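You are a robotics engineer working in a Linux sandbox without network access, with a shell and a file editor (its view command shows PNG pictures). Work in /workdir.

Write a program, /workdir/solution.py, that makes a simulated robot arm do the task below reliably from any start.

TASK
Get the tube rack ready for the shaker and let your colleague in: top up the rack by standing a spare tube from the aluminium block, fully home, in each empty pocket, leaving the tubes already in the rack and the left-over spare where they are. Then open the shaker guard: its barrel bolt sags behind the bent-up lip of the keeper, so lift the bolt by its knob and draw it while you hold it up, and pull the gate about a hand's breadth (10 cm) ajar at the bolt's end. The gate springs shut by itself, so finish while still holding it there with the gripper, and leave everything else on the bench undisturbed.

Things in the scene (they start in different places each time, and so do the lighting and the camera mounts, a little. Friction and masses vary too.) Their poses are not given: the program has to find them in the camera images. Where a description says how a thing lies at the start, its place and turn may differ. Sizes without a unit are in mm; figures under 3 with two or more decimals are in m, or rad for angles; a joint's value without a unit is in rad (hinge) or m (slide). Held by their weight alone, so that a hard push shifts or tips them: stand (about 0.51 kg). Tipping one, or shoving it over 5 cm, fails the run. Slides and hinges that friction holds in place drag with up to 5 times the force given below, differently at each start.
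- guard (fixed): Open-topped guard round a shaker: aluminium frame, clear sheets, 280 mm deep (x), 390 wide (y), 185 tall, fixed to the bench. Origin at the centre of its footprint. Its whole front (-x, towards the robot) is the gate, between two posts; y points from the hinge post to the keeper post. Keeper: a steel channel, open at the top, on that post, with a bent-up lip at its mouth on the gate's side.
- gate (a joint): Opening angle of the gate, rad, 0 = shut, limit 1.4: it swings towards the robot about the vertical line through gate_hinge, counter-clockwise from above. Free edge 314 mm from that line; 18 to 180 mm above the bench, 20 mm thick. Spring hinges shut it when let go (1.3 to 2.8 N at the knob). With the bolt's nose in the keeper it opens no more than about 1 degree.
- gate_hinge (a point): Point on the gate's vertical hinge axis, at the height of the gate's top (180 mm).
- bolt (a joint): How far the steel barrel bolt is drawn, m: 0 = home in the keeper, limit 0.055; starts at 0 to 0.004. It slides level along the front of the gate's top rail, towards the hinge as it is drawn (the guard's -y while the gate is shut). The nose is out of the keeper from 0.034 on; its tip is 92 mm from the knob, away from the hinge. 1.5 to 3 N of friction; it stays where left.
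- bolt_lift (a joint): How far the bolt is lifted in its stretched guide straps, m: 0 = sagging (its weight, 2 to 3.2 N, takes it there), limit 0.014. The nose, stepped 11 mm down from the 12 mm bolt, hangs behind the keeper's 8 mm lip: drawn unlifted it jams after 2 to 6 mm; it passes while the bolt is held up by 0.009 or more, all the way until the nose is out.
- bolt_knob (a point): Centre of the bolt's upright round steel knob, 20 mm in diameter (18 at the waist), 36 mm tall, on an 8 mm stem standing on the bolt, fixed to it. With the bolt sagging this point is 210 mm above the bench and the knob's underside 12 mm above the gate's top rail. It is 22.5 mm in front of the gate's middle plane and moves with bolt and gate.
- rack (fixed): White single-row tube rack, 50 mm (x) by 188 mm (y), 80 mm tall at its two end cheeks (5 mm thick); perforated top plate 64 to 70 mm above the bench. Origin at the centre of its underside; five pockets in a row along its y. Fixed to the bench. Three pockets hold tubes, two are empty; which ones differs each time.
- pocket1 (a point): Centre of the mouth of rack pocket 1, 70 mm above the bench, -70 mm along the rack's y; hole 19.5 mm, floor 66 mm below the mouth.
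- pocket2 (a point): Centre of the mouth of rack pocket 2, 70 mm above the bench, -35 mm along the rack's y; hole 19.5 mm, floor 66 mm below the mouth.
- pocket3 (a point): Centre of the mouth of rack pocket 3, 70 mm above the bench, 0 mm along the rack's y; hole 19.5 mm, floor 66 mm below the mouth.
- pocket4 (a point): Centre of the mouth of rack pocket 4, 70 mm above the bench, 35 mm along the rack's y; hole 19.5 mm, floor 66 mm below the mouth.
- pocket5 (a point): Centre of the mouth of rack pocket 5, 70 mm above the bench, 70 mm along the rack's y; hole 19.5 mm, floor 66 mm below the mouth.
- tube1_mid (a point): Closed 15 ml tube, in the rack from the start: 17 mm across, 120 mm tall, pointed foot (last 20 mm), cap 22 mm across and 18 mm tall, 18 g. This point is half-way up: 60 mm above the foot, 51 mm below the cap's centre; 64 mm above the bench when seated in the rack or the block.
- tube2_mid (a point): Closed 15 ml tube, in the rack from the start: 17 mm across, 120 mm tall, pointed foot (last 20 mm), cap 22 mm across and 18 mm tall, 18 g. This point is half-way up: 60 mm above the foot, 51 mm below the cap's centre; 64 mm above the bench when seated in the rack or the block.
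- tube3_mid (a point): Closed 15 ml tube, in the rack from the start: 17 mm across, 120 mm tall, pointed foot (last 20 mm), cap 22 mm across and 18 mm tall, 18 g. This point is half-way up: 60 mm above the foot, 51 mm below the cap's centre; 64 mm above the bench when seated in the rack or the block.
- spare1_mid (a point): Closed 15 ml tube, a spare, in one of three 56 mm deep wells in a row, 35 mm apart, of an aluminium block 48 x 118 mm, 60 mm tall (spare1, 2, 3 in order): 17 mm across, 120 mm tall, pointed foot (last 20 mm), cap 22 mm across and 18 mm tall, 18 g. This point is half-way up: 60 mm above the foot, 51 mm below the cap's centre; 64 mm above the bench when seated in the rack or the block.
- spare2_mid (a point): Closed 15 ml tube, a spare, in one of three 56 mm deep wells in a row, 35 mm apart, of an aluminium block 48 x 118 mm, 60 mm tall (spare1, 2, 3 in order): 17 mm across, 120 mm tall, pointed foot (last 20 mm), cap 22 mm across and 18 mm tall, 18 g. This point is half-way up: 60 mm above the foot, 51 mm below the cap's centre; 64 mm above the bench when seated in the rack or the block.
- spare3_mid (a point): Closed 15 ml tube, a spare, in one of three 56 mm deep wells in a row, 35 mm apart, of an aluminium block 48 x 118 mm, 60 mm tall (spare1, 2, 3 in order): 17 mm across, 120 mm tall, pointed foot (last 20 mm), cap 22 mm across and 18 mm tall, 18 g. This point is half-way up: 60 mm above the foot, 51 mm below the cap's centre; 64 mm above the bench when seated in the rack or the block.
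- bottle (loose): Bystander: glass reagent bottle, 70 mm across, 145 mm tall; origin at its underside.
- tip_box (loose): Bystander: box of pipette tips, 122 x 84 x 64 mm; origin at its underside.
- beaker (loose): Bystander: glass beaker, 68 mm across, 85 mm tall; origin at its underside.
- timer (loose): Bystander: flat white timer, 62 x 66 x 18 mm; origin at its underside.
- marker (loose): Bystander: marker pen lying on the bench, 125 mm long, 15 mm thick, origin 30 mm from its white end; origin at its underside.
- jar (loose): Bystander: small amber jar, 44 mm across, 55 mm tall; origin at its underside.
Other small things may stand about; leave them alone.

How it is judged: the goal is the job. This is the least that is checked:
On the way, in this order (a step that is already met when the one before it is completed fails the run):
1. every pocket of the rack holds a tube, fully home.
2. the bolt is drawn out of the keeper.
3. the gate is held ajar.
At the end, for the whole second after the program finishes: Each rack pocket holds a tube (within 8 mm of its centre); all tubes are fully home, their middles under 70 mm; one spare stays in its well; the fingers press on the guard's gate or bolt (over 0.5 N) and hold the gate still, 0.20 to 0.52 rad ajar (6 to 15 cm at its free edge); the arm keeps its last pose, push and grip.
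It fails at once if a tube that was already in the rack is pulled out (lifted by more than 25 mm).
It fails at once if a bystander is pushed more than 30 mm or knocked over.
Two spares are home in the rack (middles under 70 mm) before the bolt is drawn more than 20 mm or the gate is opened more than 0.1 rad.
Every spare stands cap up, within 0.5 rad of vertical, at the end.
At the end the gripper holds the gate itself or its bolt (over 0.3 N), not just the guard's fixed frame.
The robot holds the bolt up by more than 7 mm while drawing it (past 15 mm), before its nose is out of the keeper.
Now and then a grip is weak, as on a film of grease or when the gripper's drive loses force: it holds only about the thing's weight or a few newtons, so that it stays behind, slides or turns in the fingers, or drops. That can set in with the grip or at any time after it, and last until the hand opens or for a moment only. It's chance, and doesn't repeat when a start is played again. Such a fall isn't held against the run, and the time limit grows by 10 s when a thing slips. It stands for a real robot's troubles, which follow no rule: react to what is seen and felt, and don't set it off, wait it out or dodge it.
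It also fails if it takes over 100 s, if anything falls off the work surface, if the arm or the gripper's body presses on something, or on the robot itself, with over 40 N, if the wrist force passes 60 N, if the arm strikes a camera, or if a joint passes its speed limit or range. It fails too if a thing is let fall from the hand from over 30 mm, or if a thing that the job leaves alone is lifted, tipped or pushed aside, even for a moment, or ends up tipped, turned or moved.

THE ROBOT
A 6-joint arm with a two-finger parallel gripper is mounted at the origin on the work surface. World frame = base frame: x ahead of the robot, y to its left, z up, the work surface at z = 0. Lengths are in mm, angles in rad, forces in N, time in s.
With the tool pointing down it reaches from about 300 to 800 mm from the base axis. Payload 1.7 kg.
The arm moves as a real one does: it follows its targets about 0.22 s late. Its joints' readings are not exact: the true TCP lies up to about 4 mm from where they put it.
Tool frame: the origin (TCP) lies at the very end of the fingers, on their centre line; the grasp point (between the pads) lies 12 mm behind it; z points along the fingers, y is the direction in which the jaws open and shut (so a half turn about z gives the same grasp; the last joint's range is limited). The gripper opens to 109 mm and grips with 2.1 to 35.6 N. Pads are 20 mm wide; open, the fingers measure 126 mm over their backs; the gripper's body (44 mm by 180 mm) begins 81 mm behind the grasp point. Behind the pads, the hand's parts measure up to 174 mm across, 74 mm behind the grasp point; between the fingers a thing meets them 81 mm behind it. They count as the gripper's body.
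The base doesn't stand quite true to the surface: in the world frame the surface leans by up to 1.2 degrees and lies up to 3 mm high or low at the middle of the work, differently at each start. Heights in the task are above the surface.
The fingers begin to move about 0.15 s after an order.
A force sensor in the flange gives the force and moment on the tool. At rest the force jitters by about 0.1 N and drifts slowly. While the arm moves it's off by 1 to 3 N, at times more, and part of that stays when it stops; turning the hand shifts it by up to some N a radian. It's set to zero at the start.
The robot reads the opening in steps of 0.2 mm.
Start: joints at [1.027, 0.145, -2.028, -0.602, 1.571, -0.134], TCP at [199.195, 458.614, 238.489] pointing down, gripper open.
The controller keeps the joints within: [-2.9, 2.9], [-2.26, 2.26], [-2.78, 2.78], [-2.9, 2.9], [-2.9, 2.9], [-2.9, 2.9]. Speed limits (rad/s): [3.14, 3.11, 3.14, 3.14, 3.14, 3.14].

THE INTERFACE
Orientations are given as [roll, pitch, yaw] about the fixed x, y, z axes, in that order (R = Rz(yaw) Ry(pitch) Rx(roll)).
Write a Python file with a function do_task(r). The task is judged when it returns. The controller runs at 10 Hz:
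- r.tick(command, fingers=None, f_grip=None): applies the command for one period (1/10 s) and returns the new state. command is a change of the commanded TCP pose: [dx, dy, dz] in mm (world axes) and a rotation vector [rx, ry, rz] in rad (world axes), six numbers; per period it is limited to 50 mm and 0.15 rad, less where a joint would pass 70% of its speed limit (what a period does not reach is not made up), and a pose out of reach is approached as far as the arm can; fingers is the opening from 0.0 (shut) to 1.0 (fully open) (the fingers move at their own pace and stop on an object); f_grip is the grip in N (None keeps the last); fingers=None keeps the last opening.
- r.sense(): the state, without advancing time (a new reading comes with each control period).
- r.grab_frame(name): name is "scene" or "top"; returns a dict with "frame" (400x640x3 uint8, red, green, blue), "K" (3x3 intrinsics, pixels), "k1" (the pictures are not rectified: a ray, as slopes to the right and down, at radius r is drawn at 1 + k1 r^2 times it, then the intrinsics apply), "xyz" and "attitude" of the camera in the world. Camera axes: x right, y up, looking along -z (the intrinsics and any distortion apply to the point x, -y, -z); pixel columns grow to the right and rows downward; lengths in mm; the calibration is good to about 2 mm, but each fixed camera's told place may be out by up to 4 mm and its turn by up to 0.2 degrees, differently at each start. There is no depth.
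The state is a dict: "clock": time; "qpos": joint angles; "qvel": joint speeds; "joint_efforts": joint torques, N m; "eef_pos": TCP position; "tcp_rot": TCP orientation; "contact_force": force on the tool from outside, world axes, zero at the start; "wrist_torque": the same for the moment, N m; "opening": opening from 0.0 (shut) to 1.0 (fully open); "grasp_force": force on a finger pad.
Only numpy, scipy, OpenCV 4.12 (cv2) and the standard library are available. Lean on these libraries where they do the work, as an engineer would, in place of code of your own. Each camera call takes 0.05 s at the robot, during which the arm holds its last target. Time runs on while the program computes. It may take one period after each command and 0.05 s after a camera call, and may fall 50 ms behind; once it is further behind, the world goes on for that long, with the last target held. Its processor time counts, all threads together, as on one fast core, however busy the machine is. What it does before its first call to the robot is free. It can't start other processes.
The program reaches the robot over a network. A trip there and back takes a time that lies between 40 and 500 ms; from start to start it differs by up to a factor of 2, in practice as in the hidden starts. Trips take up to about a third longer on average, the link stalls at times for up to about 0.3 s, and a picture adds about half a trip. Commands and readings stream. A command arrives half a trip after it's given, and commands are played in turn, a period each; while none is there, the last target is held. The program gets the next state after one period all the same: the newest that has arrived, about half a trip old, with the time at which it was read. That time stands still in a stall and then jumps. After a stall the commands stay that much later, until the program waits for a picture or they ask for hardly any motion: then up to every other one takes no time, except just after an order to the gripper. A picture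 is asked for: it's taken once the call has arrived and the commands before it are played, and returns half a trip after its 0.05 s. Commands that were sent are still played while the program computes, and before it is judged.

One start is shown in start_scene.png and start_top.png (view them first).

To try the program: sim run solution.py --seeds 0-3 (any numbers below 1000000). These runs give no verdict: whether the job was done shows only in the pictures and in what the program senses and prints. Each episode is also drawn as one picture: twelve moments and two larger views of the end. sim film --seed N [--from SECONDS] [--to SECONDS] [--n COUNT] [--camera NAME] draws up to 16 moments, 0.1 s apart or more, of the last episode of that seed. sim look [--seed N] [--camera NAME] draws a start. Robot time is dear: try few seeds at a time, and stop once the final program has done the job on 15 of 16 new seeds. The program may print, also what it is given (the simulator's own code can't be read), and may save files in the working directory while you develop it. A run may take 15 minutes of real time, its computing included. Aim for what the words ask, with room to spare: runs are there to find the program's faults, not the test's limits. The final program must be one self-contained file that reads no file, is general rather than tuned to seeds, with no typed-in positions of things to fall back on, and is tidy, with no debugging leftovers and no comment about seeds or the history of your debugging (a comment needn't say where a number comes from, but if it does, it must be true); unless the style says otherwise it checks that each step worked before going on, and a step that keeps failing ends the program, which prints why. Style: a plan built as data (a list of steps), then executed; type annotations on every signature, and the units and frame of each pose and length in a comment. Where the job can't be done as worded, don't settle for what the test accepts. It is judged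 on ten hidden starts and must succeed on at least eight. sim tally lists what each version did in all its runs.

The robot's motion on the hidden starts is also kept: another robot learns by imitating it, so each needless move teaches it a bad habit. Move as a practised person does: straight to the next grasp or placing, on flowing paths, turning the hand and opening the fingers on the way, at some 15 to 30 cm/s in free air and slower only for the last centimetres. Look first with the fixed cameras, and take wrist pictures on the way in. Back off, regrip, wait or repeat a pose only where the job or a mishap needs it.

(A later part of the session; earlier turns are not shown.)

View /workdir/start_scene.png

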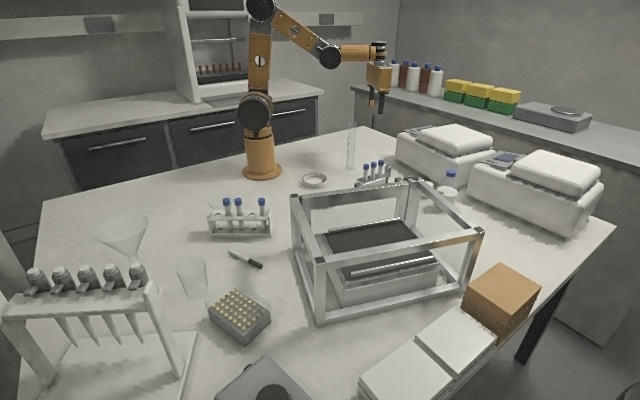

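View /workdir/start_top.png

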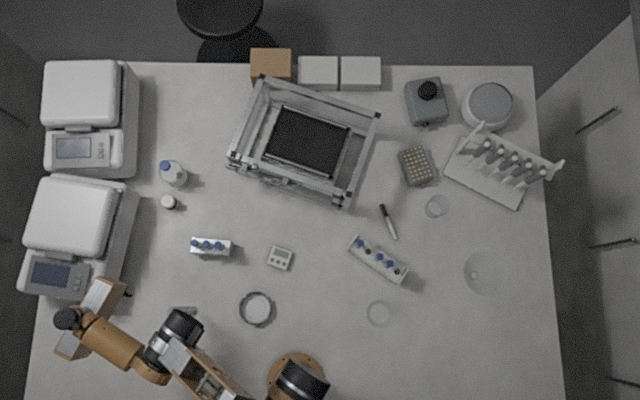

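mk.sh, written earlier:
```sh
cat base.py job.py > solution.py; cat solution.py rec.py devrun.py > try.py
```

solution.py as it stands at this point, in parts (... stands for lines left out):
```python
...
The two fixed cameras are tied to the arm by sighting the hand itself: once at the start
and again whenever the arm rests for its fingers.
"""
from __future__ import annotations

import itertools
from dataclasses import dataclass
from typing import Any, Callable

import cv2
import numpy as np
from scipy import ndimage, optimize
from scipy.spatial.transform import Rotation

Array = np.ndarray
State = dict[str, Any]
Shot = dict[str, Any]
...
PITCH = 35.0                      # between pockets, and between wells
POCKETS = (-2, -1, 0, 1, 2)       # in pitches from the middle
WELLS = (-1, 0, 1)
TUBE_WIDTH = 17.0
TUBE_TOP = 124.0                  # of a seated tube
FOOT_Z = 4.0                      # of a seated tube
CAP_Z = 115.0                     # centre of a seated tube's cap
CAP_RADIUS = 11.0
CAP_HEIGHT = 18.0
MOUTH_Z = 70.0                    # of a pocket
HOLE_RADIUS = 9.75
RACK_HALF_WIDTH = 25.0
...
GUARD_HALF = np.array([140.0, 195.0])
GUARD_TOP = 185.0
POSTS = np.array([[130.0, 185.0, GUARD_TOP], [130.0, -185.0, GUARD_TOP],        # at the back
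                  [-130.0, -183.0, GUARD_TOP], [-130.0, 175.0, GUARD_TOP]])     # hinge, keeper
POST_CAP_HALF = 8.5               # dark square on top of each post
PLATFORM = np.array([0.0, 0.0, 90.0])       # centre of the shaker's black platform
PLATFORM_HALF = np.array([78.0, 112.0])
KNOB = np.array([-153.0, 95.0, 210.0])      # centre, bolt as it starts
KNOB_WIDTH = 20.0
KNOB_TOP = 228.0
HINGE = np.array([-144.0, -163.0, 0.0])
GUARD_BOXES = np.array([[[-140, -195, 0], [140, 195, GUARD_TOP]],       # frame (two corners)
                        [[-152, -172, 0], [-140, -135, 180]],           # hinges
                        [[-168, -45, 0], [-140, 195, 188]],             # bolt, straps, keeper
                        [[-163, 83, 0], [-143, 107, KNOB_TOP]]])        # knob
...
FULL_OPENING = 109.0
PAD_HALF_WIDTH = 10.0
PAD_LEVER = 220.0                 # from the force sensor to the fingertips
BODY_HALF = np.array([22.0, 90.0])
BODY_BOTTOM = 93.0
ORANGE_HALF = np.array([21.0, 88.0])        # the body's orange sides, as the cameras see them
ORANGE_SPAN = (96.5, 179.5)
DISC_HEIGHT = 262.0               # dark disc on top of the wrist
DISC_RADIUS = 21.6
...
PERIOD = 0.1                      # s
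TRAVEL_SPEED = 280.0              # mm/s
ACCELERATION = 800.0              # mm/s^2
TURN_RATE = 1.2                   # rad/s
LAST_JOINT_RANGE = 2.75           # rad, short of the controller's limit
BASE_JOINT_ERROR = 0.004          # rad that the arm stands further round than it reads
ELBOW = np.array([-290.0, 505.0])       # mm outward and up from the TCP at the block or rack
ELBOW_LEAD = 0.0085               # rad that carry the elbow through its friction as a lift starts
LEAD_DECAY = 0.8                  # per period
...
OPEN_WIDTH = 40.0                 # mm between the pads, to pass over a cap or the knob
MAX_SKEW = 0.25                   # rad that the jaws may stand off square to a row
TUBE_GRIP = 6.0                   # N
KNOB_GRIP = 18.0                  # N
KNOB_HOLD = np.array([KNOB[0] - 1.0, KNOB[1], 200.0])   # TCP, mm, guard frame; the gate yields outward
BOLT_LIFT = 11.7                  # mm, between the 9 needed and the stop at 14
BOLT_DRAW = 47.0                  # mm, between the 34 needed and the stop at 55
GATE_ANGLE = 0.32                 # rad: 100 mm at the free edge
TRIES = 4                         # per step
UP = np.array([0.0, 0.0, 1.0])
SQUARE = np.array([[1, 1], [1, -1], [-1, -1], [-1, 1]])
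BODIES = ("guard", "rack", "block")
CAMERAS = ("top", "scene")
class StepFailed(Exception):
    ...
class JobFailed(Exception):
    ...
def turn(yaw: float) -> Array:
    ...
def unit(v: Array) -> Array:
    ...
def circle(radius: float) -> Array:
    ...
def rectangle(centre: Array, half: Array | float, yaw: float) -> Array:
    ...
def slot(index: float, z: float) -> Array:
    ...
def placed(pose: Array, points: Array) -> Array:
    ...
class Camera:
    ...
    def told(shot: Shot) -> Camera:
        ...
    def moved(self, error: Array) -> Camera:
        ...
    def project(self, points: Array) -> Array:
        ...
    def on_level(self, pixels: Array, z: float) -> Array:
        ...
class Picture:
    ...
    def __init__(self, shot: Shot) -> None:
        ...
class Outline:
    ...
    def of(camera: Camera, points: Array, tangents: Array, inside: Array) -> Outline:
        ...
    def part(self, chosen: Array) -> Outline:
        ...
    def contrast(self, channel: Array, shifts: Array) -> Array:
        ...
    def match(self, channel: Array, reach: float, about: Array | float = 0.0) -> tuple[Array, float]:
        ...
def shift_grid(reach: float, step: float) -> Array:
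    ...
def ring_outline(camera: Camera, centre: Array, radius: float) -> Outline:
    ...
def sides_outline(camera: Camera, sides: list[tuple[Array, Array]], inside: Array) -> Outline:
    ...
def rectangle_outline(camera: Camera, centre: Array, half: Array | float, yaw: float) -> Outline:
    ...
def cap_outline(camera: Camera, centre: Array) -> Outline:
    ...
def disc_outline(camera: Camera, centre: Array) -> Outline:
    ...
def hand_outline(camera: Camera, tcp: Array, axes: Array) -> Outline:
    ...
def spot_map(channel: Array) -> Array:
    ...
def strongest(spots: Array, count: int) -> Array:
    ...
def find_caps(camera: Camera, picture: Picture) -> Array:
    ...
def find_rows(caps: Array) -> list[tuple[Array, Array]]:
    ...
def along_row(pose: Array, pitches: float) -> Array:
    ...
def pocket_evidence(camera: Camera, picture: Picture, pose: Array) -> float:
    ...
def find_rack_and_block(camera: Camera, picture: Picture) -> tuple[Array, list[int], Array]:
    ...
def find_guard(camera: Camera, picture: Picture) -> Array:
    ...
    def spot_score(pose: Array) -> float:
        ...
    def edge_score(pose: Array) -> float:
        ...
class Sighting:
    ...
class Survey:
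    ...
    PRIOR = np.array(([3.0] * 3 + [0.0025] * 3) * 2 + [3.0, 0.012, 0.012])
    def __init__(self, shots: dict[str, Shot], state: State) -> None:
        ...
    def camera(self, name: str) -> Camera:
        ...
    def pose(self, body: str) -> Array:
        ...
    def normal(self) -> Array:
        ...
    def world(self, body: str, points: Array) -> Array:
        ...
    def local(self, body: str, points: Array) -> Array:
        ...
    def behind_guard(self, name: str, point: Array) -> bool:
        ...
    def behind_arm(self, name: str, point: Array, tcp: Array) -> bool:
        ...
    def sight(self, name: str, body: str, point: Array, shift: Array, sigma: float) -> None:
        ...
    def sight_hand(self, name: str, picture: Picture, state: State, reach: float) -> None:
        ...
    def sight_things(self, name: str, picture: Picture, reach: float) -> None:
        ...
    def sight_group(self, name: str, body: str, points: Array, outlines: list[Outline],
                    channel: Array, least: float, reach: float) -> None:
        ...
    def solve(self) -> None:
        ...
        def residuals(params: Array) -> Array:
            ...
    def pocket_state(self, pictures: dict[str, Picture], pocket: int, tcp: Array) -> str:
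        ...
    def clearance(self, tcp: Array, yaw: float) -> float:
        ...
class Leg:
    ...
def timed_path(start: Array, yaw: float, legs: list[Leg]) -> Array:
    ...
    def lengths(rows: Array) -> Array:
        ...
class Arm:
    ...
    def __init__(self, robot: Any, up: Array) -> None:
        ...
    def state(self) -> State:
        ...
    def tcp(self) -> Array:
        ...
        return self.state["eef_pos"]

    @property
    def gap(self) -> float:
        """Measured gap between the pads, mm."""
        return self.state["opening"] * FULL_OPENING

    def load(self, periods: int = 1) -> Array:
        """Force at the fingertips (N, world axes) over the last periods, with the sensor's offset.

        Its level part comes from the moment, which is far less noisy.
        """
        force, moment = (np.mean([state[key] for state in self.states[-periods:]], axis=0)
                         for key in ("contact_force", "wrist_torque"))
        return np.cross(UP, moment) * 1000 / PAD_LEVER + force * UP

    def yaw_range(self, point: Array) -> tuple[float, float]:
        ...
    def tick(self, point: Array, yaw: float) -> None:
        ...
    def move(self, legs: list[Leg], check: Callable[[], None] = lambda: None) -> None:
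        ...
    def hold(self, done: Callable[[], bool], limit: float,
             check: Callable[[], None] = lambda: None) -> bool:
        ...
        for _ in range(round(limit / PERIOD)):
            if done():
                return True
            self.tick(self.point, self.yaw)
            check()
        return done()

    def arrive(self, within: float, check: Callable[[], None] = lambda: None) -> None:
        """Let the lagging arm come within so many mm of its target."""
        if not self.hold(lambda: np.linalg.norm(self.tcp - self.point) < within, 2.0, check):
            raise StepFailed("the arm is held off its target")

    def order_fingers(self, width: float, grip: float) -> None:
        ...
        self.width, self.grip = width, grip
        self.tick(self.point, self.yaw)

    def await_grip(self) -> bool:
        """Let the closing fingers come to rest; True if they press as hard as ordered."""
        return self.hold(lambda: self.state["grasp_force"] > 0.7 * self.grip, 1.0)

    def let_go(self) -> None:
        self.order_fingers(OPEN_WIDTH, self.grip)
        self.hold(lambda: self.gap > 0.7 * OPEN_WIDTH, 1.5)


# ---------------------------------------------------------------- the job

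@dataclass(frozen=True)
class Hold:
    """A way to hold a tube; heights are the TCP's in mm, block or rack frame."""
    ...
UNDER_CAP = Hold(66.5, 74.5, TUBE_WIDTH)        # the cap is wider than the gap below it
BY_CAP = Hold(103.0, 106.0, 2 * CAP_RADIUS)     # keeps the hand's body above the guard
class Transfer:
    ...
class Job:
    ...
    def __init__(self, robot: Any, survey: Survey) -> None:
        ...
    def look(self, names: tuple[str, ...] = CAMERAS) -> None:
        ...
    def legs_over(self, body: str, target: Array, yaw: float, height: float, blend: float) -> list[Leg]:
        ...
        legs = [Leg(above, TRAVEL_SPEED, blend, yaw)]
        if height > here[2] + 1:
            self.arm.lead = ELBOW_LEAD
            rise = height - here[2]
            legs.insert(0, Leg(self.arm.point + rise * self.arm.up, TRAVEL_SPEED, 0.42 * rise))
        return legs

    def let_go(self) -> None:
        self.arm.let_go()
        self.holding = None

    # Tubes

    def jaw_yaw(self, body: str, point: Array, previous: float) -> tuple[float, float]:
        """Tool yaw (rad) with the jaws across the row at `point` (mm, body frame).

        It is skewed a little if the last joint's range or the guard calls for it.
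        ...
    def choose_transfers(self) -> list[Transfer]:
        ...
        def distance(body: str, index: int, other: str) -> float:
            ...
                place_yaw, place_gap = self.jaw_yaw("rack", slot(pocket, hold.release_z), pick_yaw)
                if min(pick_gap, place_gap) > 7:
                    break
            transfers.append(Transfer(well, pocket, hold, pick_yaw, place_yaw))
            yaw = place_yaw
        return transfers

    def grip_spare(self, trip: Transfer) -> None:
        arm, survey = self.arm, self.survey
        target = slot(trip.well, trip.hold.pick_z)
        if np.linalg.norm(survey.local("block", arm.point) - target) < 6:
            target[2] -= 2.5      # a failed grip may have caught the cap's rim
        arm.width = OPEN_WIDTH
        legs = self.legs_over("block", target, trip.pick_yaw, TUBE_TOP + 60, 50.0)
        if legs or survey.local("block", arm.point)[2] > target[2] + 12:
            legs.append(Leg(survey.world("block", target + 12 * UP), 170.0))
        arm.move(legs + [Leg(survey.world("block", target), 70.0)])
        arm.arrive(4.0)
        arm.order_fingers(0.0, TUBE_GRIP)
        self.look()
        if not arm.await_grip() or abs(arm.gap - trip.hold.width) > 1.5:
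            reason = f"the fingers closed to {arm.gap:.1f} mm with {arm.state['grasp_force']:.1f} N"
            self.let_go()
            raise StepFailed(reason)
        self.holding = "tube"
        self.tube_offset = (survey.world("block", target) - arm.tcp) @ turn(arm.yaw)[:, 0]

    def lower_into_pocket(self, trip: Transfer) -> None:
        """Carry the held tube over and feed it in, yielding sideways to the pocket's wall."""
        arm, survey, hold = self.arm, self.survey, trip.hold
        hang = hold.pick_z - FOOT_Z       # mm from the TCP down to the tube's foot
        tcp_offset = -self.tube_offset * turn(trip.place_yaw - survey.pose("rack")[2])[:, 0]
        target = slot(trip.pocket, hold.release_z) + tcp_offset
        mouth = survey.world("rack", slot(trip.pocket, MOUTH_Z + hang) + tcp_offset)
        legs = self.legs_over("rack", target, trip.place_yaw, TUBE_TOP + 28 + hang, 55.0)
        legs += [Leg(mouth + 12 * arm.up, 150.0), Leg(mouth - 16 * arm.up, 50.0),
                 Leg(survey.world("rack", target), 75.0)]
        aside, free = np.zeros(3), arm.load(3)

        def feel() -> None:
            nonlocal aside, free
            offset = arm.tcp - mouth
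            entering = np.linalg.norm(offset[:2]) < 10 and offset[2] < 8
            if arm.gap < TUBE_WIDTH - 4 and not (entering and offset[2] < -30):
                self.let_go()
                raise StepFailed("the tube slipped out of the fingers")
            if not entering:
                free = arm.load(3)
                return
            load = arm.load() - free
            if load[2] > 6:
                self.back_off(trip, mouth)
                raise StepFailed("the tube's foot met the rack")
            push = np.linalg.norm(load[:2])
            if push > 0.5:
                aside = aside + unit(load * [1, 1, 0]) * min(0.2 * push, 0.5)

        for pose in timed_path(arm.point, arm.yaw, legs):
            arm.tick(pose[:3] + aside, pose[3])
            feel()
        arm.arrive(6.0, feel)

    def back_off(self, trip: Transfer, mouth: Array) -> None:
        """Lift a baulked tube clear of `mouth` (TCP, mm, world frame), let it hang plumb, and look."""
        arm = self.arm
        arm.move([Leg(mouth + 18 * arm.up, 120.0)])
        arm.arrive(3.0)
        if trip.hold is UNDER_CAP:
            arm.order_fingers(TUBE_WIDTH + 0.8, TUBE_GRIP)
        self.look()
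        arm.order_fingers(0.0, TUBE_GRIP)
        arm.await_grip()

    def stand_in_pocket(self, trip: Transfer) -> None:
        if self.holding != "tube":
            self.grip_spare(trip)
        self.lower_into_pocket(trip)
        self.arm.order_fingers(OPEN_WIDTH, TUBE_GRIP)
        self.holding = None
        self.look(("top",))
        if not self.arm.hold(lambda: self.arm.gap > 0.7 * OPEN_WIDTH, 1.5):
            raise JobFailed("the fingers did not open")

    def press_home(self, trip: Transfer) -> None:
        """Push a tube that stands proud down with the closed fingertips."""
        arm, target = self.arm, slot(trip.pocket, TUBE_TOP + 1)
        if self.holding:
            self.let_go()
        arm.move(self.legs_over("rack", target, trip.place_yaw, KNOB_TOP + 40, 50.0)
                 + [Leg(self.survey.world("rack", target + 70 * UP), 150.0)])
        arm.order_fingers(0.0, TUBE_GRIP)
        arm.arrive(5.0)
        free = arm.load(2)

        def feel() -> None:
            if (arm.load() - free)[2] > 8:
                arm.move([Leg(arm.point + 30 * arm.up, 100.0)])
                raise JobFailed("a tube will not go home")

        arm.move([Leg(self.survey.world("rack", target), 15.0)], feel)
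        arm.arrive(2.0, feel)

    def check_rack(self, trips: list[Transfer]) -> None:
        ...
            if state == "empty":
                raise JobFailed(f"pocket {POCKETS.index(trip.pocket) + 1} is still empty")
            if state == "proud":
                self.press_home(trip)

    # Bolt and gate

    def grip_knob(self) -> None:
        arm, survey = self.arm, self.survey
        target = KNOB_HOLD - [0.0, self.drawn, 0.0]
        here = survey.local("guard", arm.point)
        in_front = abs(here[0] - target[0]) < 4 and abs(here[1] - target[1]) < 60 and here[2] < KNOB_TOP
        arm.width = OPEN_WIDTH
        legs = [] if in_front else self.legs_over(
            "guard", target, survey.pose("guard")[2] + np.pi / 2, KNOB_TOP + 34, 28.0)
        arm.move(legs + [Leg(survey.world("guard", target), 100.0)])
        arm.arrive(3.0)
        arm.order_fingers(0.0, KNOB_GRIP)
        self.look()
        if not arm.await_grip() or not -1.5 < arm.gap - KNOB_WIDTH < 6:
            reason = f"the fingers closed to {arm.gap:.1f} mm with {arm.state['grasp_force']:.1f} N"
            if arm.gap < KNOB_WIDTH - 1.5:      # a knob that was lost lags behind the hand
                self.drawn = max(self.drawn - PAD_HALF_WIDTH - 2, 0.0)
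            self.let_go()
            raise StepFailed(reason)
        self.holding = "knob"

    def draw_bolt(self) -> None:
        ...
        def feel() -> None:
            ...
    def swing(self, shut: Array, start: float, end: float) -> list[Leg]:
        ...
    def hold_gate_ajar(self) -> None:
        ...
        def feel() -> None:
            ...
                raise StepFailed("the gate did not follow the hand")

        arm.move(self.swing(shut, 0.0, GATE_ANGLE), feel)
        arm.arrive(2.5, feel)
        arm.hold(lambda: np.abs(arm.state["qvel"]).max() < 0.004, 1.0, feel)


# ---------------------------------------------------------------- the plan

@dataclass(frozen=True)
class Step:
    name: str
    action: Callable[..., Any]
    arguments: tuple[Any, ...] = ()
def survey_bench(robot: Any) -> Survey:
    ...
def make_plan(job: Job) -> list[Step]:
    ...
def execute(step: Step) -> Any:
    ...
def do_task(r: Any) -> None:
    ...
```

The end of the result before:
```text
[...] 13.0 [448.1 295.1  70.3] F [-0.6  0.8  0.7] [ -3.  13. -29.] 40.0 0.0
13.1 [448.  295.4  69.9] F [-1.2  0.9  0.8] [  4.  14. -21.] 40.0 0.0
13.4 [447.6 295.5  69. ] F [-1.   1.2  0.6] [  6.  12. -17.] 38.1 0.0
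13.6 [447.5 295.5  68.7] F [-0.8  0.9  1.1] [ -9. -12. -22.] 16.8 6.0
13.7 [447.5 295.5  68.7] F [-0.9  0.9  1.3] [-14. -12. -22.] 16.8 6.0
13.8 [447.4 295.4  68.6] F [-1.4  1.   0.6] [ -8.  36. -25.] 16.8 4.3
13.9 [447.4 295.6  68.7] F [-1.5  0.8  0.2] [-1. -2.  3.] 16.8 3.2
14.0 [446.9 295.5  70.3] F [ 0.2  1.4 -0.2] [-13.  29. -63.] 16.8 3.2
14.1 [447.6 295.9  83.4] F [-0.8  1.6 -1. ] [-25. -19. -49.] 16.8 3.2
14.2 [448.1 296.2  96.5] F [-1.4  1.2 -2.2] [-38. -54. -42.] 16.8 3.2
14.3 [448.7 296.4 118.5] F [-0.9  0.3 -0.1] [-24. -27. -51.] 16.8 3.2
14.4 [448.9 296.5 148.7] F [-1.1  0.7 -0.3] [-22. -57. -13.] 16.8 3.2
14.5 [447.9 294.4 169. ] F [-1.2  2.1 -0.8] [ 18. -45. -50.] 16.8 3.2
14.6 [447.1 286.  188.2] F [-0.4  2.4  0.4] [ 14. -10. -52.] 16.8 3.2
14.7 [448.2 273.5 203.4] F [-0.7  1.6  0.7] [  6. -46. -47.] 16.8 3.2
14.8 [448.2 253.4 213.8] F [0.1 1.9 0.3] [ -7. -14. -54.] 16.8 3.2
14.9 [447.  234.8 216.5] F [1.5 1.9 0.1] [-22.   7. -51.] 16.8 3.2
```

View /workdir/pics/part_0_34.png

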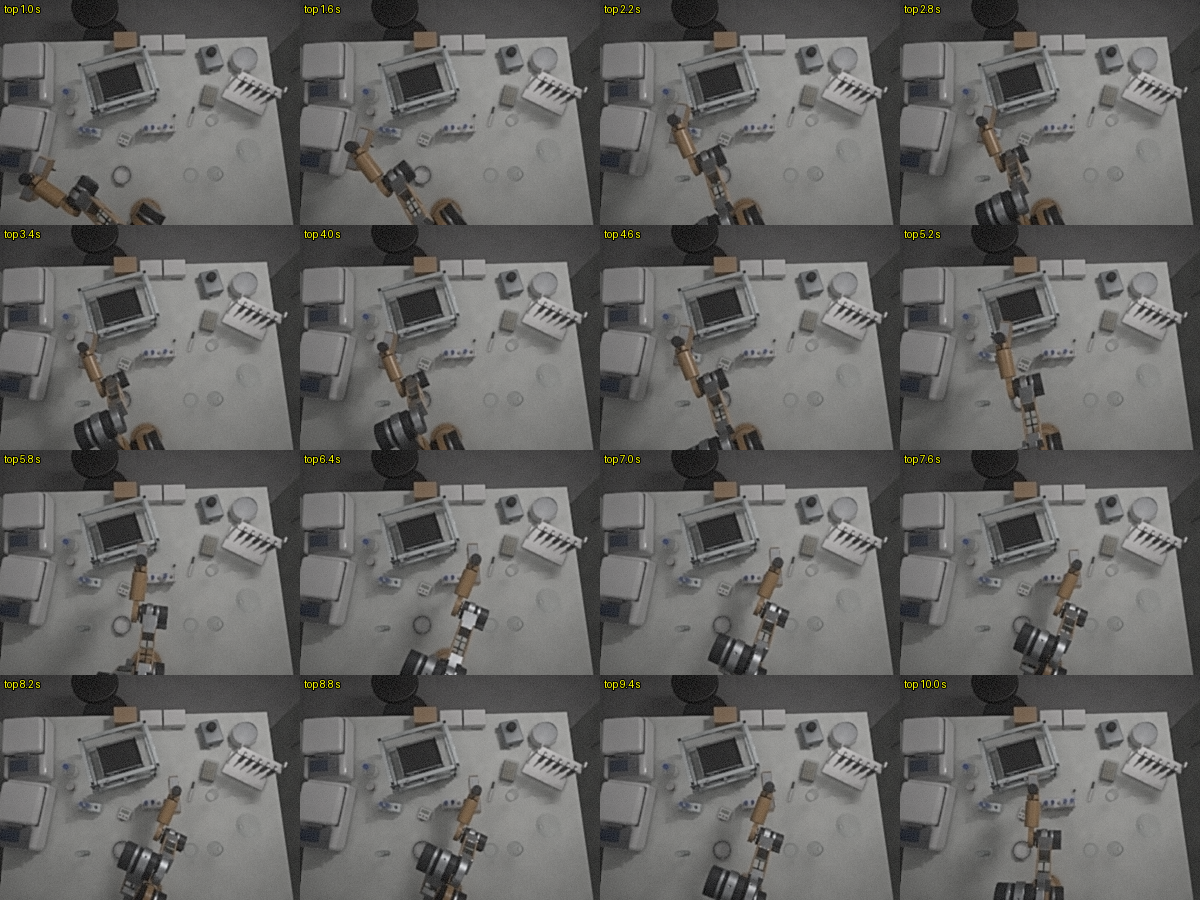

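```bash
cd /workdir; cat > e5.py <<'E'

def do_task(r):
    job=Job(r,survey_bench(r)); arm=job.arm; sv=job.survey; trip=job.choose_transfers()[0]
    try: job.grip_spare(trip); job.let_go()
    except StepFailed as e: print(e)
    W=lambda z:sv.world('block',slot(trip.well,z))
    for z in (63,65,67,69,71,73):
        arm.move([Leg(W(z+3),60)]);arm.move([Leg(W(z),60)]); arm.hold(lambda:False,.4); n=len(arm.states); arm.order_fingers(0,6); arm.hold(lambda:False,.6); zz=sv.local('block',arm.tcp)[2]
        arm.lead=.005; arm.move([Leg(W(z+8),100)]); arm.hold(lambda:False,.3); arm.move([Leg(W(z+2),100)])
        print('%.1f'%zz,' '.join('%.1f/%.2f'%(s['opening']*109,s['grasp_force']) for s in arm.states[n+3:])); job.let_go()
E
cat solution.py e5.py > ex5.py; sim run ex5.py --seeds 11,43
```

```text
seed 11: ran (22.16 s, 0.12 s of it while the program computed)
  peaks (forces smoothed over 0.04 s; joint_speed as a share of its limit): {'wrist_N': 1.64, 'joint_speed': 0.35}
  printed:
    63.9 32.6/0.00 16.8/6.00 16.8/6.00 16.8/6.00 16.8/6.00 16.8/6.00 16.8/6.00 16.8/6.00 16.8/6.00 16.8/6.00 16.8/6.00 16.8/6.00
    66.0 30.3/0.00 16.8/6.32 16.8/5.97 16.8/5.97 16.8/5.97 16.8/5.97 16.8/5.97 16.8/5.97 16.8/5.97 16.8/5.97 16.8/5.97
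    68.0 29.1/0.00 16.8/5.93 16.8/5.94 16.8/5.94 16.8/5.94 16.8/5.94 16.8/5.94 16.8/5.94 16.8/5.94 16.8/5.94 16.8/5.94
    70.0 34.7/0.00 24.3/0.00 16.8/5.95 16.8/5.95 16.8/5.95 16.8/5.95 16.8/5.95 16.8/5.95 16.8/5.95 16.8/5.95 16.8/5.95
    72.2 32.6/0.00 16.8/6.57 16.8/5.97 16.8/5.97 16.8/5.97 16.8/5.97 16.8/5.97 16.8/5.98 16.8/5.97 16.8/5.97 16.8/5.97
    74.0 33.6/0.00 17.9/1.25 16.8/6.18 16.8/6.18 16.8/6.18 16.8/6.18 16.8/6.18 16.8/6.18 16.8/6.19 16.8/6.18 16.8/6.18
seed 43: ran (22.45 s, 0.13 s of it while the program computed)
  peaks (forces smoothed over 0.04 s; joint_speed as a share of its limit): {'wrist_N': 1.73, 'joint_speed': 0.38}
  printed:
    63.8 27.9/0.00 16.8/5.98 16.8/5.99 16.8/5.99 16.8/5.99 16.8/5.99 16.8/5.99 16.8/5.99 16.8/5.99 16.8/5.99 16.8/5.99 16.8/5.99
    65.7 40.0/0.00 16.8/6.00 16.8/6.00 16.8/6.00 16.8/6.00 16.8/6.00 16.8/6.00 16.8/6.00 16.8/6.00 16.8/6.00 16.8/6.00 16.8/6.00
    67.8 30.3/0.00 16.8/5.61 16.8/6.00 16.8/6.00 16.8/6.00 16.8/6.00 16.8/6.00 16.8/6.00 16.8/6.00 16.8/6.00 16.8/6.00 16.8/6.00
    69.8 32.6/0.00 16.8/5.98 16.8/5.99 16.8/5.99 16.8/5.99 16.8/5.99 16.8/5.99 16.8/5.99 16.8/5.99 16.8/5.99 16.8/5.99 16.8/5.98
    71.8 40.0/0.00 16.8/5.98 16.8/5.98 16.8/5.98 16.8/5.98 16.8/5.98 16.8/5.98 16.8/5.98 16.8/5.98 16.8/5.98 16.8/5.98 16.8/5.98
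    73.8 36.6/0.00 19.1/0.03 16.8/6.19 16.8/6.19 16.8/6.19 16.8/6.19 16.8/6.19 16.8/6.19 16.8/6.19 16.8/6.19 16.8/6.19 16.8/6.19
seed 11 drawn, picture: /workdir/pics/film_68_11.png
seed 43 drawn, picture: /workdir/pics/film_68_43.png
2 run
```

```bash
cd /workdir; python3 - <<'E'
s=open('base.py').read()
def rep(a,b):
    global s
    assert s.count(a)==1,(a,s.count(a)); s=s.replace(a,b)
rep('''        return self.hold(lambda: self.state["grasp_force"] > 0.7 * self.grip, 1.0)
''','''        return self.hold(self.firm, 0.7)
''')
rep('''    def load(self''','''    def firm(self) -> bool:
        """Whether the pads press about as hard as ordered."""
        return self.state["grasp_force"] > 0.6 * self.grip

    def load(self''')
rep('''
    def let_go(self) -> None:
        self.order_fingers(OPEN_WIDTH, self.grip)
        self.hold(lambda: self.gap > 0.7 * OPEN_WIDTH, 1.5)
''','''
    def await_release(self) -> None:
        if not self.hold(lambda: self.gap > 0.7 * OPEN_WIDTH, 2.0):
            raise JobFailed("the fingers did not open")
''')
rep('''    def arrive(self, within''','''    def near(self, within: float) -> bool:
        """Whether the lagging arm is within so many mm of its target."""
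        return bool(np.linalg.norm(self.tcp - self.point) < within)

    def arrive(self, within''')
rep('''        """Let the lagging arm come within so many mm of its target."""
        if not self.hold(lambda: np.linalg.norm(self.tcp - self.point) < within, 2.0, check):''','''        """Wait until the arm is within so many mm of its target."""
        if not self.hold(lambda: self.near(within), 2.0, check):''')
open('base.py','w').write(s)

s=open('job.py').read()
rep('''        self.arm.let_go()
        self.holding = None
''','''        self.arm.order_fingers(OPEN_WIDTH, self.arm.grip)
        self.arm.await_release()
        self.holding = None

    def close_on(self, thing: str, grip: float, narrowest: float, widest: float) -> None:
        """Close the fingers, looking meanwhile; lets go again unless grip (N) and gap (mm) are right."""
        arm = self.arm
        arm.order_fingers(0.0, grip)
        self.look()
        if not (arm.await_grip() and narrowest < arm.gap < widest):
            reason = f"the fingers closed to {arm.gap:.1f} mm with {arm.state['grasp_force']:.1f} N"
            if thing == "knob" and arm.gap < narrowest:     # a lost knob lags behind the hand
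                self.drawn = max(self.drawn - 1.2 * PAD_HALF_WIDTH, 0.0)
            self.let_go()
            raise StepFailed(reason)
        self.holding = thing
''')
a=s.index("    def grip_spare"); b=s.index("    def press_home")
s=s[:a]+'''    def grip_spare(self, trip: Transfer) -> None:
        arm, survey, hold = self.arm, self.survey, trip.hold
        target = slot(trip.well, hold.pick_z)
        arm.width = OPEN_WIDTH
        legs = self.legs_over("block", target, trip.pick_yaw, TUBE_TOP + 60, 50.0)
        if legs or survey.local("block", arm.point)[2] > target[2] + 12:
            legs.append(Leg(survey.world("block", target + 12 * UP), 170.0))
        arm.move(legs + [Leg(survey.world("block", target), 70.0)])
        arm.arrive(4.0)
        self.close_on("tube", TUBE_GRIP, hold.width - 1.5, hold.width + 1.5)
        self.tube_offset = (survey.world("block", target) - arm.tcp) @ turn(arm.yaw)[:, 0]

    def lower_into_pocket(self, trip: Transfer) -> None:
        """Carry the held tube over and feed it in, yielding sideways to the pocket's wall."""
        arm, survey, hold = self.arm, self.survey, trip.hold
        hang = hold.pick_z - FOOT_Z       # mm from the TCP down to the tube's foot
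        beside = -self.tube_offset * turn(trip.place_yaw - survey.pose("rack")[2])[:, 0]
        target = slot(trip.pocket, hold.release_z) + beside
        mouth = survey.world("rack", slot(trip.pocket, MOUTH_Z + hang) + beside)    # TCP, foot at the mouth
        legs = self.legs_over("rack", target, trip.place_yaw, TUBE_TOP + 28 + hang, 55.0)
        legs += [Leg(mouth + 15 * arm.up, 150.0), Leg(mouth - 16 * arm.up, 50.0),
                 Leg(survey.world("rack", target), 75.0)]
        aside, free = np.zeros(3), arm.load(3)

        def feel() -> None:
            nonlocal aside, free
            over, depth = np.linalg.norm((arm.tcp - mouth)[:2]) < 10, (mouth - arm.tcp)[2]
            if arm.gap < TUBE_WIDTH - 4 and not (over and depth > 10):
                self.lost_tube(trip)
            if not over or depth < -14:
                free = arm.load(3)
                return
            load = arm.load() - free
            if load[2] > 6 and depth < 45:      # deeper, it is the floor under a tube that slid down
                self.back_off(trip, mouth)
            push = np.linalg.norm(load[:2])
            if push > 0.5:
                aside = aside + unit(load * [1, 1, 0]) * min(0.2 * push, 0.5)

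        for pose in timed_path(arm.point, arm.yaw, legs):
            arm.tick(pose[:3] + aside, pose[3])
            feel()
        arm.arrive(6.0, feel)

    def lost_tube(self, trip: Transfer) -> NoReturn:
        """Give up the try if the tube can still be in its well, otherwise the job."""
        away = (self.survey.local("block", self.arm.tcp) - slot(trip.well, 0.0))[:2]
        if np.linalg.norm(away) > PITCH:
            raise JobFailed("a spare fell out of the fingers on its way to the rack")
        self.let_go()
        raise StepFailed("the spare stayed behind")

    def back_off(self, trip: Transfer, mouth: Array) -> NoReturn:
        """Lift a baulked tube clear of `mouth` (TCP, mm, world frame), let it hang plumb, and look."""
        arm = self.arm
        arm.move([Leg(mouth + 22 * arm.up, 120.0)])
        arm.arrive(3.0)
        if trip.hold is UNDER_CAP:
            arm.order_fingers(TUBE_WIDTH + 0.6, TUBE_GRIP)
        self.look()
        arm.order_fingers(0.0, TUBE_GRIP)
        arm.await_grip()
        raise StepFailed("the tube's foot met the rack")

    def stand_in_pocket(self, trip: Transfer) -> None:
        if self.holding != "tube":
            self.grip_spare(trip)
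        self.lower_into_pocket(trip)
        self.arm.order_fingers(OPEN_WIDTH, TUBE_GRIP)
        self.look(("top",))
        self.arm.await_release()
        self.holding = None

'''+s[b:]
rep("slot(trip.pocket, TUBE_TOP + 1)","slot(trip.pocket, TUBE_TOP + 3)"); rep("target + 70 * UP","target + 45 * UP")
a=s.index("    def grip_knob"); b=s.index("# ---------------------------------------------------------------- the plan")
s=s[:a]+'''    def gate_angle(self) -> float:
        """How far (rad) the hand has turned from square to the shut gate."""
        return self.arm.yaw - self.survey.pose("guard")[2] - np.pi / 2

    def grip_knob(self) -> None:
        """Grip the knob of the shut gate, with the jaws across the bolt."""
        arm, survey = self.arm, self.survey
        target = KNOB_HOLD - [0.0, self.drawn, 0.0]
        offset = np.abs(survey.local("guard", arm.point) - target)
        astride = (offset < [4.0, BOLT_DRAW + 10, 2 * BOLT_LIFT]).all()     # of the bolt's line
        arm.width = OPEN_WIDTH
        legs = [] if astride else self.legs_over(
            "guard", target, arm.yaw - self.gate_angle(), KNOB_TOP + 34, 28.0)
        arm.move(legs + [Leg(survey.world("guard", target), 100.0)])
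        arm.arrive(3.0)
        self.close_on("knob", KNOB_GRIP, KNOB_WIDTH - 1.5, KNOB_WIDTH + 6)

    def lost_knob(self, reason: str) -> NoReturn:
        """Stop drawing, work out where the knob was left, and let go."""
        arm = self.arm
        arm.hold(lambda: arm.near(4.0), 0.6)
        last_felt = next(state for state in reversed(arm.states)
                         if state["opening"] * FULL_OPENING > KNOB_WIDTH - 2.5)
        lag = PAD_HALF_WIDTH * (0.5 if last_felt is arm.state else 1.5)
        travel = KNOB[1] - self.survey.local("guard", last_felt["eef_pos"])[1]
        self.drawn = max(travel - lag, 0.0)
        self.let_go()
        raise StepFailed(reason)

    def draw_bolt(self) -> None:
        arm, survey = self.arm, self.survey
        if self.holding != "knob":
            self.grip_knob()
        sagging, free = survey.local("guard", arm.tcp)[2], arm.load(2)
        lifted = survey.local("guard", arm.point) + BOLT_LIFT * UP
        homeward = turn(survey.pose("guard")[2])[:, 1]

        def feel() -> None:
            if arm.gap < KNOB_WIDTH - 2.5 or not arm.firm():
                self.lost_knob("the grip on the knob gave way")
            if (arm.load() - free) @ homeward > 20:
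                self.lost_knob("the bolt jammed")

        arm.move([Leg(survey.world("guard", lifted), 50.0)], feel)
        if not arm.hold(lambda: survey.local("guard", arm.tcp)[2] - sagging > 8.5, 1.5, feel):
            self.lost_knob("the bolt did not lift")
        drawn = np.array([KNOB_HOLD[0], KNOB[1] - BOLT_DRAW, lifted[2]])
        arm.move([Leg(survey.world("guard", drawn), 45.0)], feel)
        arm.arrive(10.0, feel)
        self.drawn = BOLT_DRAW

    def swing(self, angle: float, rise: float) -> list[Leg]:
        """Legs round the hinge to a gate angle (rad), rising by `rise` mm on the way."""
        radius = self.survey.local("guard", self.arm.point) - HINGE
        sweep = angle - self.gate_angle()
        return [Leg(self.survey.world("guard", HINGE + turn(share * sweep) @ radius + share * rise * UP),
                    80.0, 0.0, self.arm.yaw + share * sweep) for share in np.linspace(0, 1, 17)[1:]]

    def hold_gate_ajar(self) -> None:
        arm = self.arm
        rise = -3.0                   # mm: keeps the bolt clear of both ends of its lift
        if self.drawn < BOLT_DRAW:
            self.draw_bolt()
        elif self.holding != "knob":  # the spring has kept the knob against a finger
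            self.close_on("knob", KNOB_GRIP, KNOB_WIDTH - 1.5, KNOB_WIDTH + 6)
            rise = 3.0

        def feel() -> None:
            if arm.gap < KNOB_WIDTH - 2.5:
                self.drawn -= PAD_HALF_WIDTH / 2
                reason = "the knob slipped out of the fingers"
            elif not arm.firm():
                arm.hold(lambda: arm.near(4.0), 0.6)
                reason = "the grip on the knob gave way"
            elif arm.gap > KNOB_WIDTH + 8:
                self.drawn -= PAD_HALF_WIDTH
                arm.move(self.swing(0.0, 0.0))
                arm.arrive(6.0)
                reason = "the bolt still holds the gate"
            else:
                return
            self.let_go()
            raise StepFailed(reason)

        arm.move(self.swing(GATE_ANGLE, rise), feel)
        arm.arrive(2.5, feel)
        arm.hold(lambda: np.abs(arm.state["qvel"]).max() < 0.004, 1.0, feel)


'''+s[b:]
open('job.py','w').write(s)
s=open('base.py').read(); rep("from typing import Any, Callable","from typing import Any, Callable, NoReturn"); rep("TRIES = 4 ","TRIES = 5 "); open('base.py','w').write(s)
E
sh mk.sh; cat > inj.py <<'E'

# test harness: injects faults between the program and the robot
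class Inj(Rec):
    job=None; fault=None; n=0; active=0; done=set()
    def tick(s,c,f,g):
        j=s.job
        if j is not None:
            for name in FAULTS:
                if name in s.done or s.active: continue
                k=j.survey.local('guard',j.arm.point); b=j.survey.local('block',j.arm.point); kn=j.holding=='knob'
                hit={'drop_lift':kn and k[2]>210,'weak_draw':kn and k[1]<75,'slip_draw':kn and k[1]<80,'weak_swing':kn and j.gate_angle()>.12,
                     'weak_end':kn and j.gate_angle()>.315,'stay':j.holding=='tube','sag':j.holding=='tube' and b[2]>190,'short':False,'miss':False,'proud':False}[name]
                if hit: s.fault=name; s.active=1; s.done.add(name); print('inject',name,'%.1f'%j.arm.state['clock'])
        if s.active:
            s.active+=1
            if s.fault.startswith('weak'):
                g=2.1
                if f>0.2: s.active=0
            else:
                f={'drop_lift':21.5,'slip_draw':21,'stay':25,'sag':17.8}[s.fault]/109
                if s.active>{'drop_lift':4,'slip_draw':5,'stay':5,'sag':6}[s.fault]: s.active=0
        x=Rec.tick(s,c,f,g)
        if s.fault in('drop_lift','slip_draw') and s.mask<9: s.mask+=1; x=dict(x,grasp_force=18.)   # like grease: force reads normal
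        return x
    mask=0
_init=Job.__init__
def _i2(self,r,sv): _init(self,r,sv); r.job=self
Job.__init__=_i2
if 'miss' in FAULTS:
    _low=Job.lower_into_pocket; _c=[0]
    def _l2(self,t):
        _c[0]+=1; o=self.tube_offset
        if _c[0]==1: self.tube_offset+=13
        try: _low(self,t)
        finally: self.tube_offset=o
    Job.lower_into_pocket=_l2
if 'short' in FAULTS:
    _d=Job.draw_bolt; _e=[0]
    def _d2(self):
        global BOLT_DRAW
        _e[0]+=1
        if _e[0]==1:
            BOLT_DRAW=27.; _d(self); BOLT_DRAW=47.; self.drawn=47.; _e.append(1)
        else:
            if _e[0]==2: self.drawn-=10
            _d(self)
    Job.draw_bolt=_d2
if 'proud' in FAULTS:
    _p=Survey.pocket_state; _q=[0]
    def _p2(self,*a): _q[0]+=1; return 'proud' if _q[0]==1 else _p(self,*a)
    Survey.pocket_state=_p2
Rec=Inj
E
mkinj(){ (cat solution.py rec.py; echo "FAULTS=$1"; cat inj.py devrun.py) > tinj.py; sim run tinj.py --seeds $2 > i$2.log; grep -v -e drawn -e printed -e key i$2.log; }
mkinj "['stay','drop_lift','weak_swing']" 50; mkinj "['miss','slip_draw','weak_end']" 51; mkinj "['sag','proud','weak_draw']" 52; mkinj "['short']" 53
```

```text
seed 50: stopped at 1.27 s: the program stopped with an error, or used up its computing time (1.27 s, 0.43 s of it while the program computed)
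  peaks (forces smoothed over 0.04 s; joint_speed as a share of its limit): {'wrist_N': 0.06, 'joint_speed': 0.0}
    Traceback (most recent call last):
      File "/workdir/tinj.py", line 1121, in do_task
        try: _do(r)
             ~~~^^^
      File "/workdir/tinj.py", line 1047, in do_task
        execute(step)
        ~~~~~~~^^^^^^
      File "/workdir/tinj.py", line 1037, in execute
        return step.action(*step.arguments)
               ~~~~~~~~~~~^^^^^^^^^^^^^^^^^
      File "/workdir/tinj.py", line 823, in grip_spare
        arm.move(legs + [Leg(survey.world("block", target), 70.0)])
        ~~~~~~~~^^^^^^^^^^^^^^^^^^^^^^^^^^^^^^^^^^^^^^^^^^^^^^^^^^^
      File "/workdir/tinj.py", line 657, in move
        self.tick(pose[:3], pose[3])
        ~~~~~~~~~^^^^^^^^^^^^^^^^^^^
      File "/workdir/tinj.py", line 650, in tick
        self.states.append(self.robot.tick(command, self.width / FULL_OPENING, self.grip))
                           ~~~~~~~~~~~~~~~^^^^^^^^^^^^^^^^^^^^^^^^^^^^^^^^^^^^^^^^^^^^^^^
      File "/workdir/tinj.py", line 1081, in tick
        x=Rec.tick(s,c,f,g)
      File "/workdir/tinj.py", line 1081, in tick
        x=Rec.tick(s,c,f,g)
      File "/workdir/tinj.py", line 1081, in tick
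        x=Rec.tick(s,c,f,g)
      File "/workdir/tinj.py", line 1069, in tick
        k=j.survey.local('guard',j.arm.point); b=j.survey.local('block',j.arm.point); kn=j.holding=='knob'
      File "/workdir/tinj.py", line 433, in local
        origin = self.world(body, np.zeros(3))
      File "/workdir/tinj.py", line 427, in world
        foot = placed(self.pose(body), points)
      File "/workdir/tinj.py", line 133, in placed
        return points @ turn(pose[2]).T + np.r_[pose[:2], 0.0]
                                          ~~~~~^^^^^^^^^^^^^^^
    RecursionError: maximum recursion depth exceeded
1 run
seed 51: stopped at 1.41 s: the program stopped with an error, or used up its computing time (1.41 s, 0.41 s of it while the program computed)
  peaks (forces smoothed over 0.04 s; joint_speed as a share of its limit): {'wrist_N': 0.01, 'joint_speed': 0.0}
    Traceback (most recent call last):
      File "/workdir/tinj.py", line 1121, in do_task
        try: _do(r)
             ~~~^^^
      File "/workdir/tinj.py", line 1047, in do_task
        execute(step)
        ~~~~~~~^^^^^^
      File "/workdir/tinj.py", line 1037, in execute
        return step.action(*step.arguments)
               ~~~~~~~~~~~^^^^^^^^^^^^^^^^^
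      File "/workdir/tinj.py", line 823, in grip_spare
        arm.move(legs + [Leg(survey.world("block", target), 70.0)])
        ~~~~~~~~^^^^^^^^^^^^^^^^^^^^^^^^^^^^^^^^^^^^^^^^^^^^^^^^^^^
      File "/workdir/tinj.py", line 657, in move
        self.tick(pose[:3], pose[3])
        ~~~~~~~~~^^^^^^^^^^^^^^^^^^^
      File "/workdir/tinj.py", line 650, in tick
        self.states.append(self.robot.tick(command, self.width / FULL_OPENING, self.grip))
                           ~~~~~~~~~~~~~~~^^^^^^^^^^^^^^^^^^^^^^^^^^^^^^^^^^^^^^^^^^^^^^^
      File "/workdir/tinj.py", line 1081, in tick
        x=Rec.tick(s,c,f,g)
      File "/workdir/tinj.py", line 1081, in tick
        x=Rec.tick(s,c,f,g)
      File "/workdir/tinj.py", line 1081, in tick
        x=Rec.tick(s,c,f,g)
      File "/workdir/tinj.py", line 1069, in tick
        k=j.survey.local('guard',j.arm.point); b=j.survey.local('block',j.arm.point); kn=j.holding=='knob'
      File "/workdir/tinj.py", line 433, in local
        origin = self.world(body, np.zeros(3))
      File "/workdir/tinj.py", line 427, in world
        foot = placed(self.pose(body), points)
      File "/workdir/tinj.py", line 133, in placed
        return points @ turn(pose[2]).T + np.r_[pose[:2], 0.0]
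                                          ~~~~~^^^^^^^^^^^^^^^
    RecursionError: maximum recursion depth exceeded
1 run
seed 52: stopped at 1.39 s: the program stopped with an error, or used up its computing time (1.39 s, 0.42 s of it while the program computed)
  peaks (forces smoothed over 0.04 s; joint_speed as a share of its limit): {'wrist_N': 0.09, 'joint_speed': 0.0}
    Traceback (most recent call last):
      File "/workdir/tinj.py", line 1121, in do_task
        try: _do(r)
             ~~~^^^
      File "/workdir/tinj.py", line 1047, in do_task
        execute(step)
        ~~~~~~~^^^^^^
      File "/workdir/tinj.py", line 1037, in execute
        return step.action(*step.arguments)
               ~~~~~~~~~~~^^^^^^^^^^^^^^^^^
      File "/workdir/tinj.py", line 823, in grip_spare
        arm.move(legs + [Leg(survey.world("block", target), 70.0)])
        ~~~~~~~~^^^^^^^^^^^^^^^^^^^^^^^^^^^^^^^^^^^^^^^^^^^^^^^^^^^
      File "/workdir/tinj.py", line 657, in move
        self.tick(pose[:3], pose[3])
        ~~~~~~~~~^^^^^^^^^^^^^^^^^^^
      File "/workdir/tinj.py", line 650, in tick
        self.states.append(self.robot.tick(command, self.width / FULL_OPENING, self.grip))
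                           ~~~~~~~~~~~~~~~^^^^^^^^^^^^^^^^^^^^^^^^^^^^^^^^^^^^^^^^^^^^^^^
      File "/workdir/tinj.py", line 1081, in tick
        x=Rec.tick(s,c,f,g)
      File "/workdir/tinj.py", line 1081, in tick
        x=Rec.tick(s,c,f,g)
      File "/workdir/tinj.py", line 1081, in tick
        x=Rec.tick(s,c,f,g)
      File "/workdir/tinj.py", line 1069, in tick
        k=j.survey.local('guard',j.arm.point); b=j.survey.local('block',j.arm.point); kn=j.holding=='knob'
      File "/workdir/tinj.py", line 433, in local
        origin = self.world(body, np.zeros(3))
      File "/workdir/tinj.py", line 427, in world
        foot = placed(self.pose(body), points)
      File "/workdir/tinj.py", line 133, in placed
        return points @ turn(pose[2]).T + np.r_[pose[:2], 0.0]
                                          ~~~~~^^^^^^^^^^^^^^^
    RecursionError: maximum recursion depth exceeded
1 run
seed 53: stopped at 1.29 s: the program stopped with an error, or used up its computing time (1.29 s, 0.26 s of it while the program computed)
  peaks (forces smoothed over 0.04 s; joint_speed as a share of its limit): {'wrist_N': 0.01, 'joint_speed': 0.0}
    Traceback (most recent call last):
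      File "/workdir/tinj.py", line 1121, in do_task
        try: _do(r)
             ~~~^^^
      File "/workdir/tinj.py", line 1047, in do_task
        execute(step)
        ~~~~~~~^^^^^^
      File "/workdir/tinj.py", line 1037, in execute
        return step.action(*step.arguments)
               ~~~~~~~~~~~^^^^^^^^^^^^^^^^^
      File "/workdir/tinj.py", line 823, in grip_spare
        arm.move(legs + [Leg(survey.world("block", target), 70.0)])
        ~~~~~~~~^^^^^^^^^^^^^^^^^^^^^^^^^^^^^^^^^^^^^^^^^^^^^^^^^^^
      File "/workdir/tinj.py", line 657, in move
        self.tick(pose[:3], pose[3])
        ~~~~~~~~~^^^^^^^^^^^^^^^^^^^
      File "/workdir/tinj.py", line 650, in tick
        self.states.append(self.robot.tick(command, self.width / FULL_OPENING, self.grip))
                           ~~~~~~~~~~~~~~~^^^^^^^^^^^^^^^^^^^^^^^^^^^^^^^^^^^^^^^^^^^^^^^
      File "/workdir/tinj.py", line 1081, in tick
        x=Rec.tick(s,c,f,g)
      File "/workdir/tinj.py", line 1081, in tick
        x=Rec.tick(s,c,f,g)
      File "/workdir/tinj.py", line 1081, in tick
        x=Rec.tick(s,c,f,g)
      File "/workdir/tinj.py", line 1069, in tick
        k=j.survey.local('guard',j.arm.point); b=j.survey.local('block',j.arm.point); kn=j.holding=='knob'
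      File "/workdir/tinj.py", line 433, in local
        origin = self.world(body, np.zeros(3))
      File "/workdir/tinj.py", line 427, in world
        foot = placed(self.pose(body), points)
      File "/workdir/tinj.py", line 133, in placed
        return points @ turn(pose[2]).T + np.r_[pose[:2], 0.0]
                                          ~~~~~^^^^^^^^^^^^^^^
    RecursionError: maximum recursion depth exceeded
1 run
```

```bash
cd /workdir; sed -i "s/x=Rec.tick(s,c,f,g)/x=super().tick(c,f,g)/; s/'stay':5,/'stay':7,/" inj.py; cat > mkinj.sh <<'E'
(cat solution.py rec.py; echo "FAULTS=$1"; cat inj.py devrun.py) > tinj.py; sim run tinj.py --seeds $2 > i$2.log; grep -v -e 'drawn,' -e printed -e 'key ' i$2.log | head -30
E
sh mkinj.sh "['stay','drop_lift','weak_swing']" 50;  sh mkinj.sh "['miss','slip_draw','weak_end']" 51
```

```text
seed 50: ran (38.0 s, 0.15 s of it while the program computed)
  peaks (forces smoothed over 0.04 s; joint_speed as a share of its limit): {'wrist_N': 35.32, 'joint_speed': 0.33}
    inject stay 3.8
    stand the spare in its pocket: the spare stayed behind
    pocket -1 home
    pocket 1 home
    inject drop_lift 27.4
    lift and draw the bolt: the bolt jammed
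    inject weak_swing 33.3
    pull the gate ajar and hold it: the grip on the knob gave way
    The rack is full and the gate is held ajar.
1 run
seed 51: ran (46.59 s, 0.12 s of it while the program computed)
  peaks (forces smoothed over 0.04 s; joint_speed as a share of its limit): {'wrist_N': 27.47, 'joint_speed': 0.33}
    stand the spare in its pocket: the tube's foot met the rack
    pocket 0 home
    pocket 2 home
    inject slip_draw 25.7
    lift and draw the bolt: the grip on the knob gave way
    lift and draw the bolt: the bolt did not lift
    lift and draw the bolt: the bolt did not lift
    lift and draw the bolt: the bolt did not lift
    lift and draw the bolt: the bolt did not lift
    Stopped: could not lift and draw the bolt in 5 tries.
1 run
```

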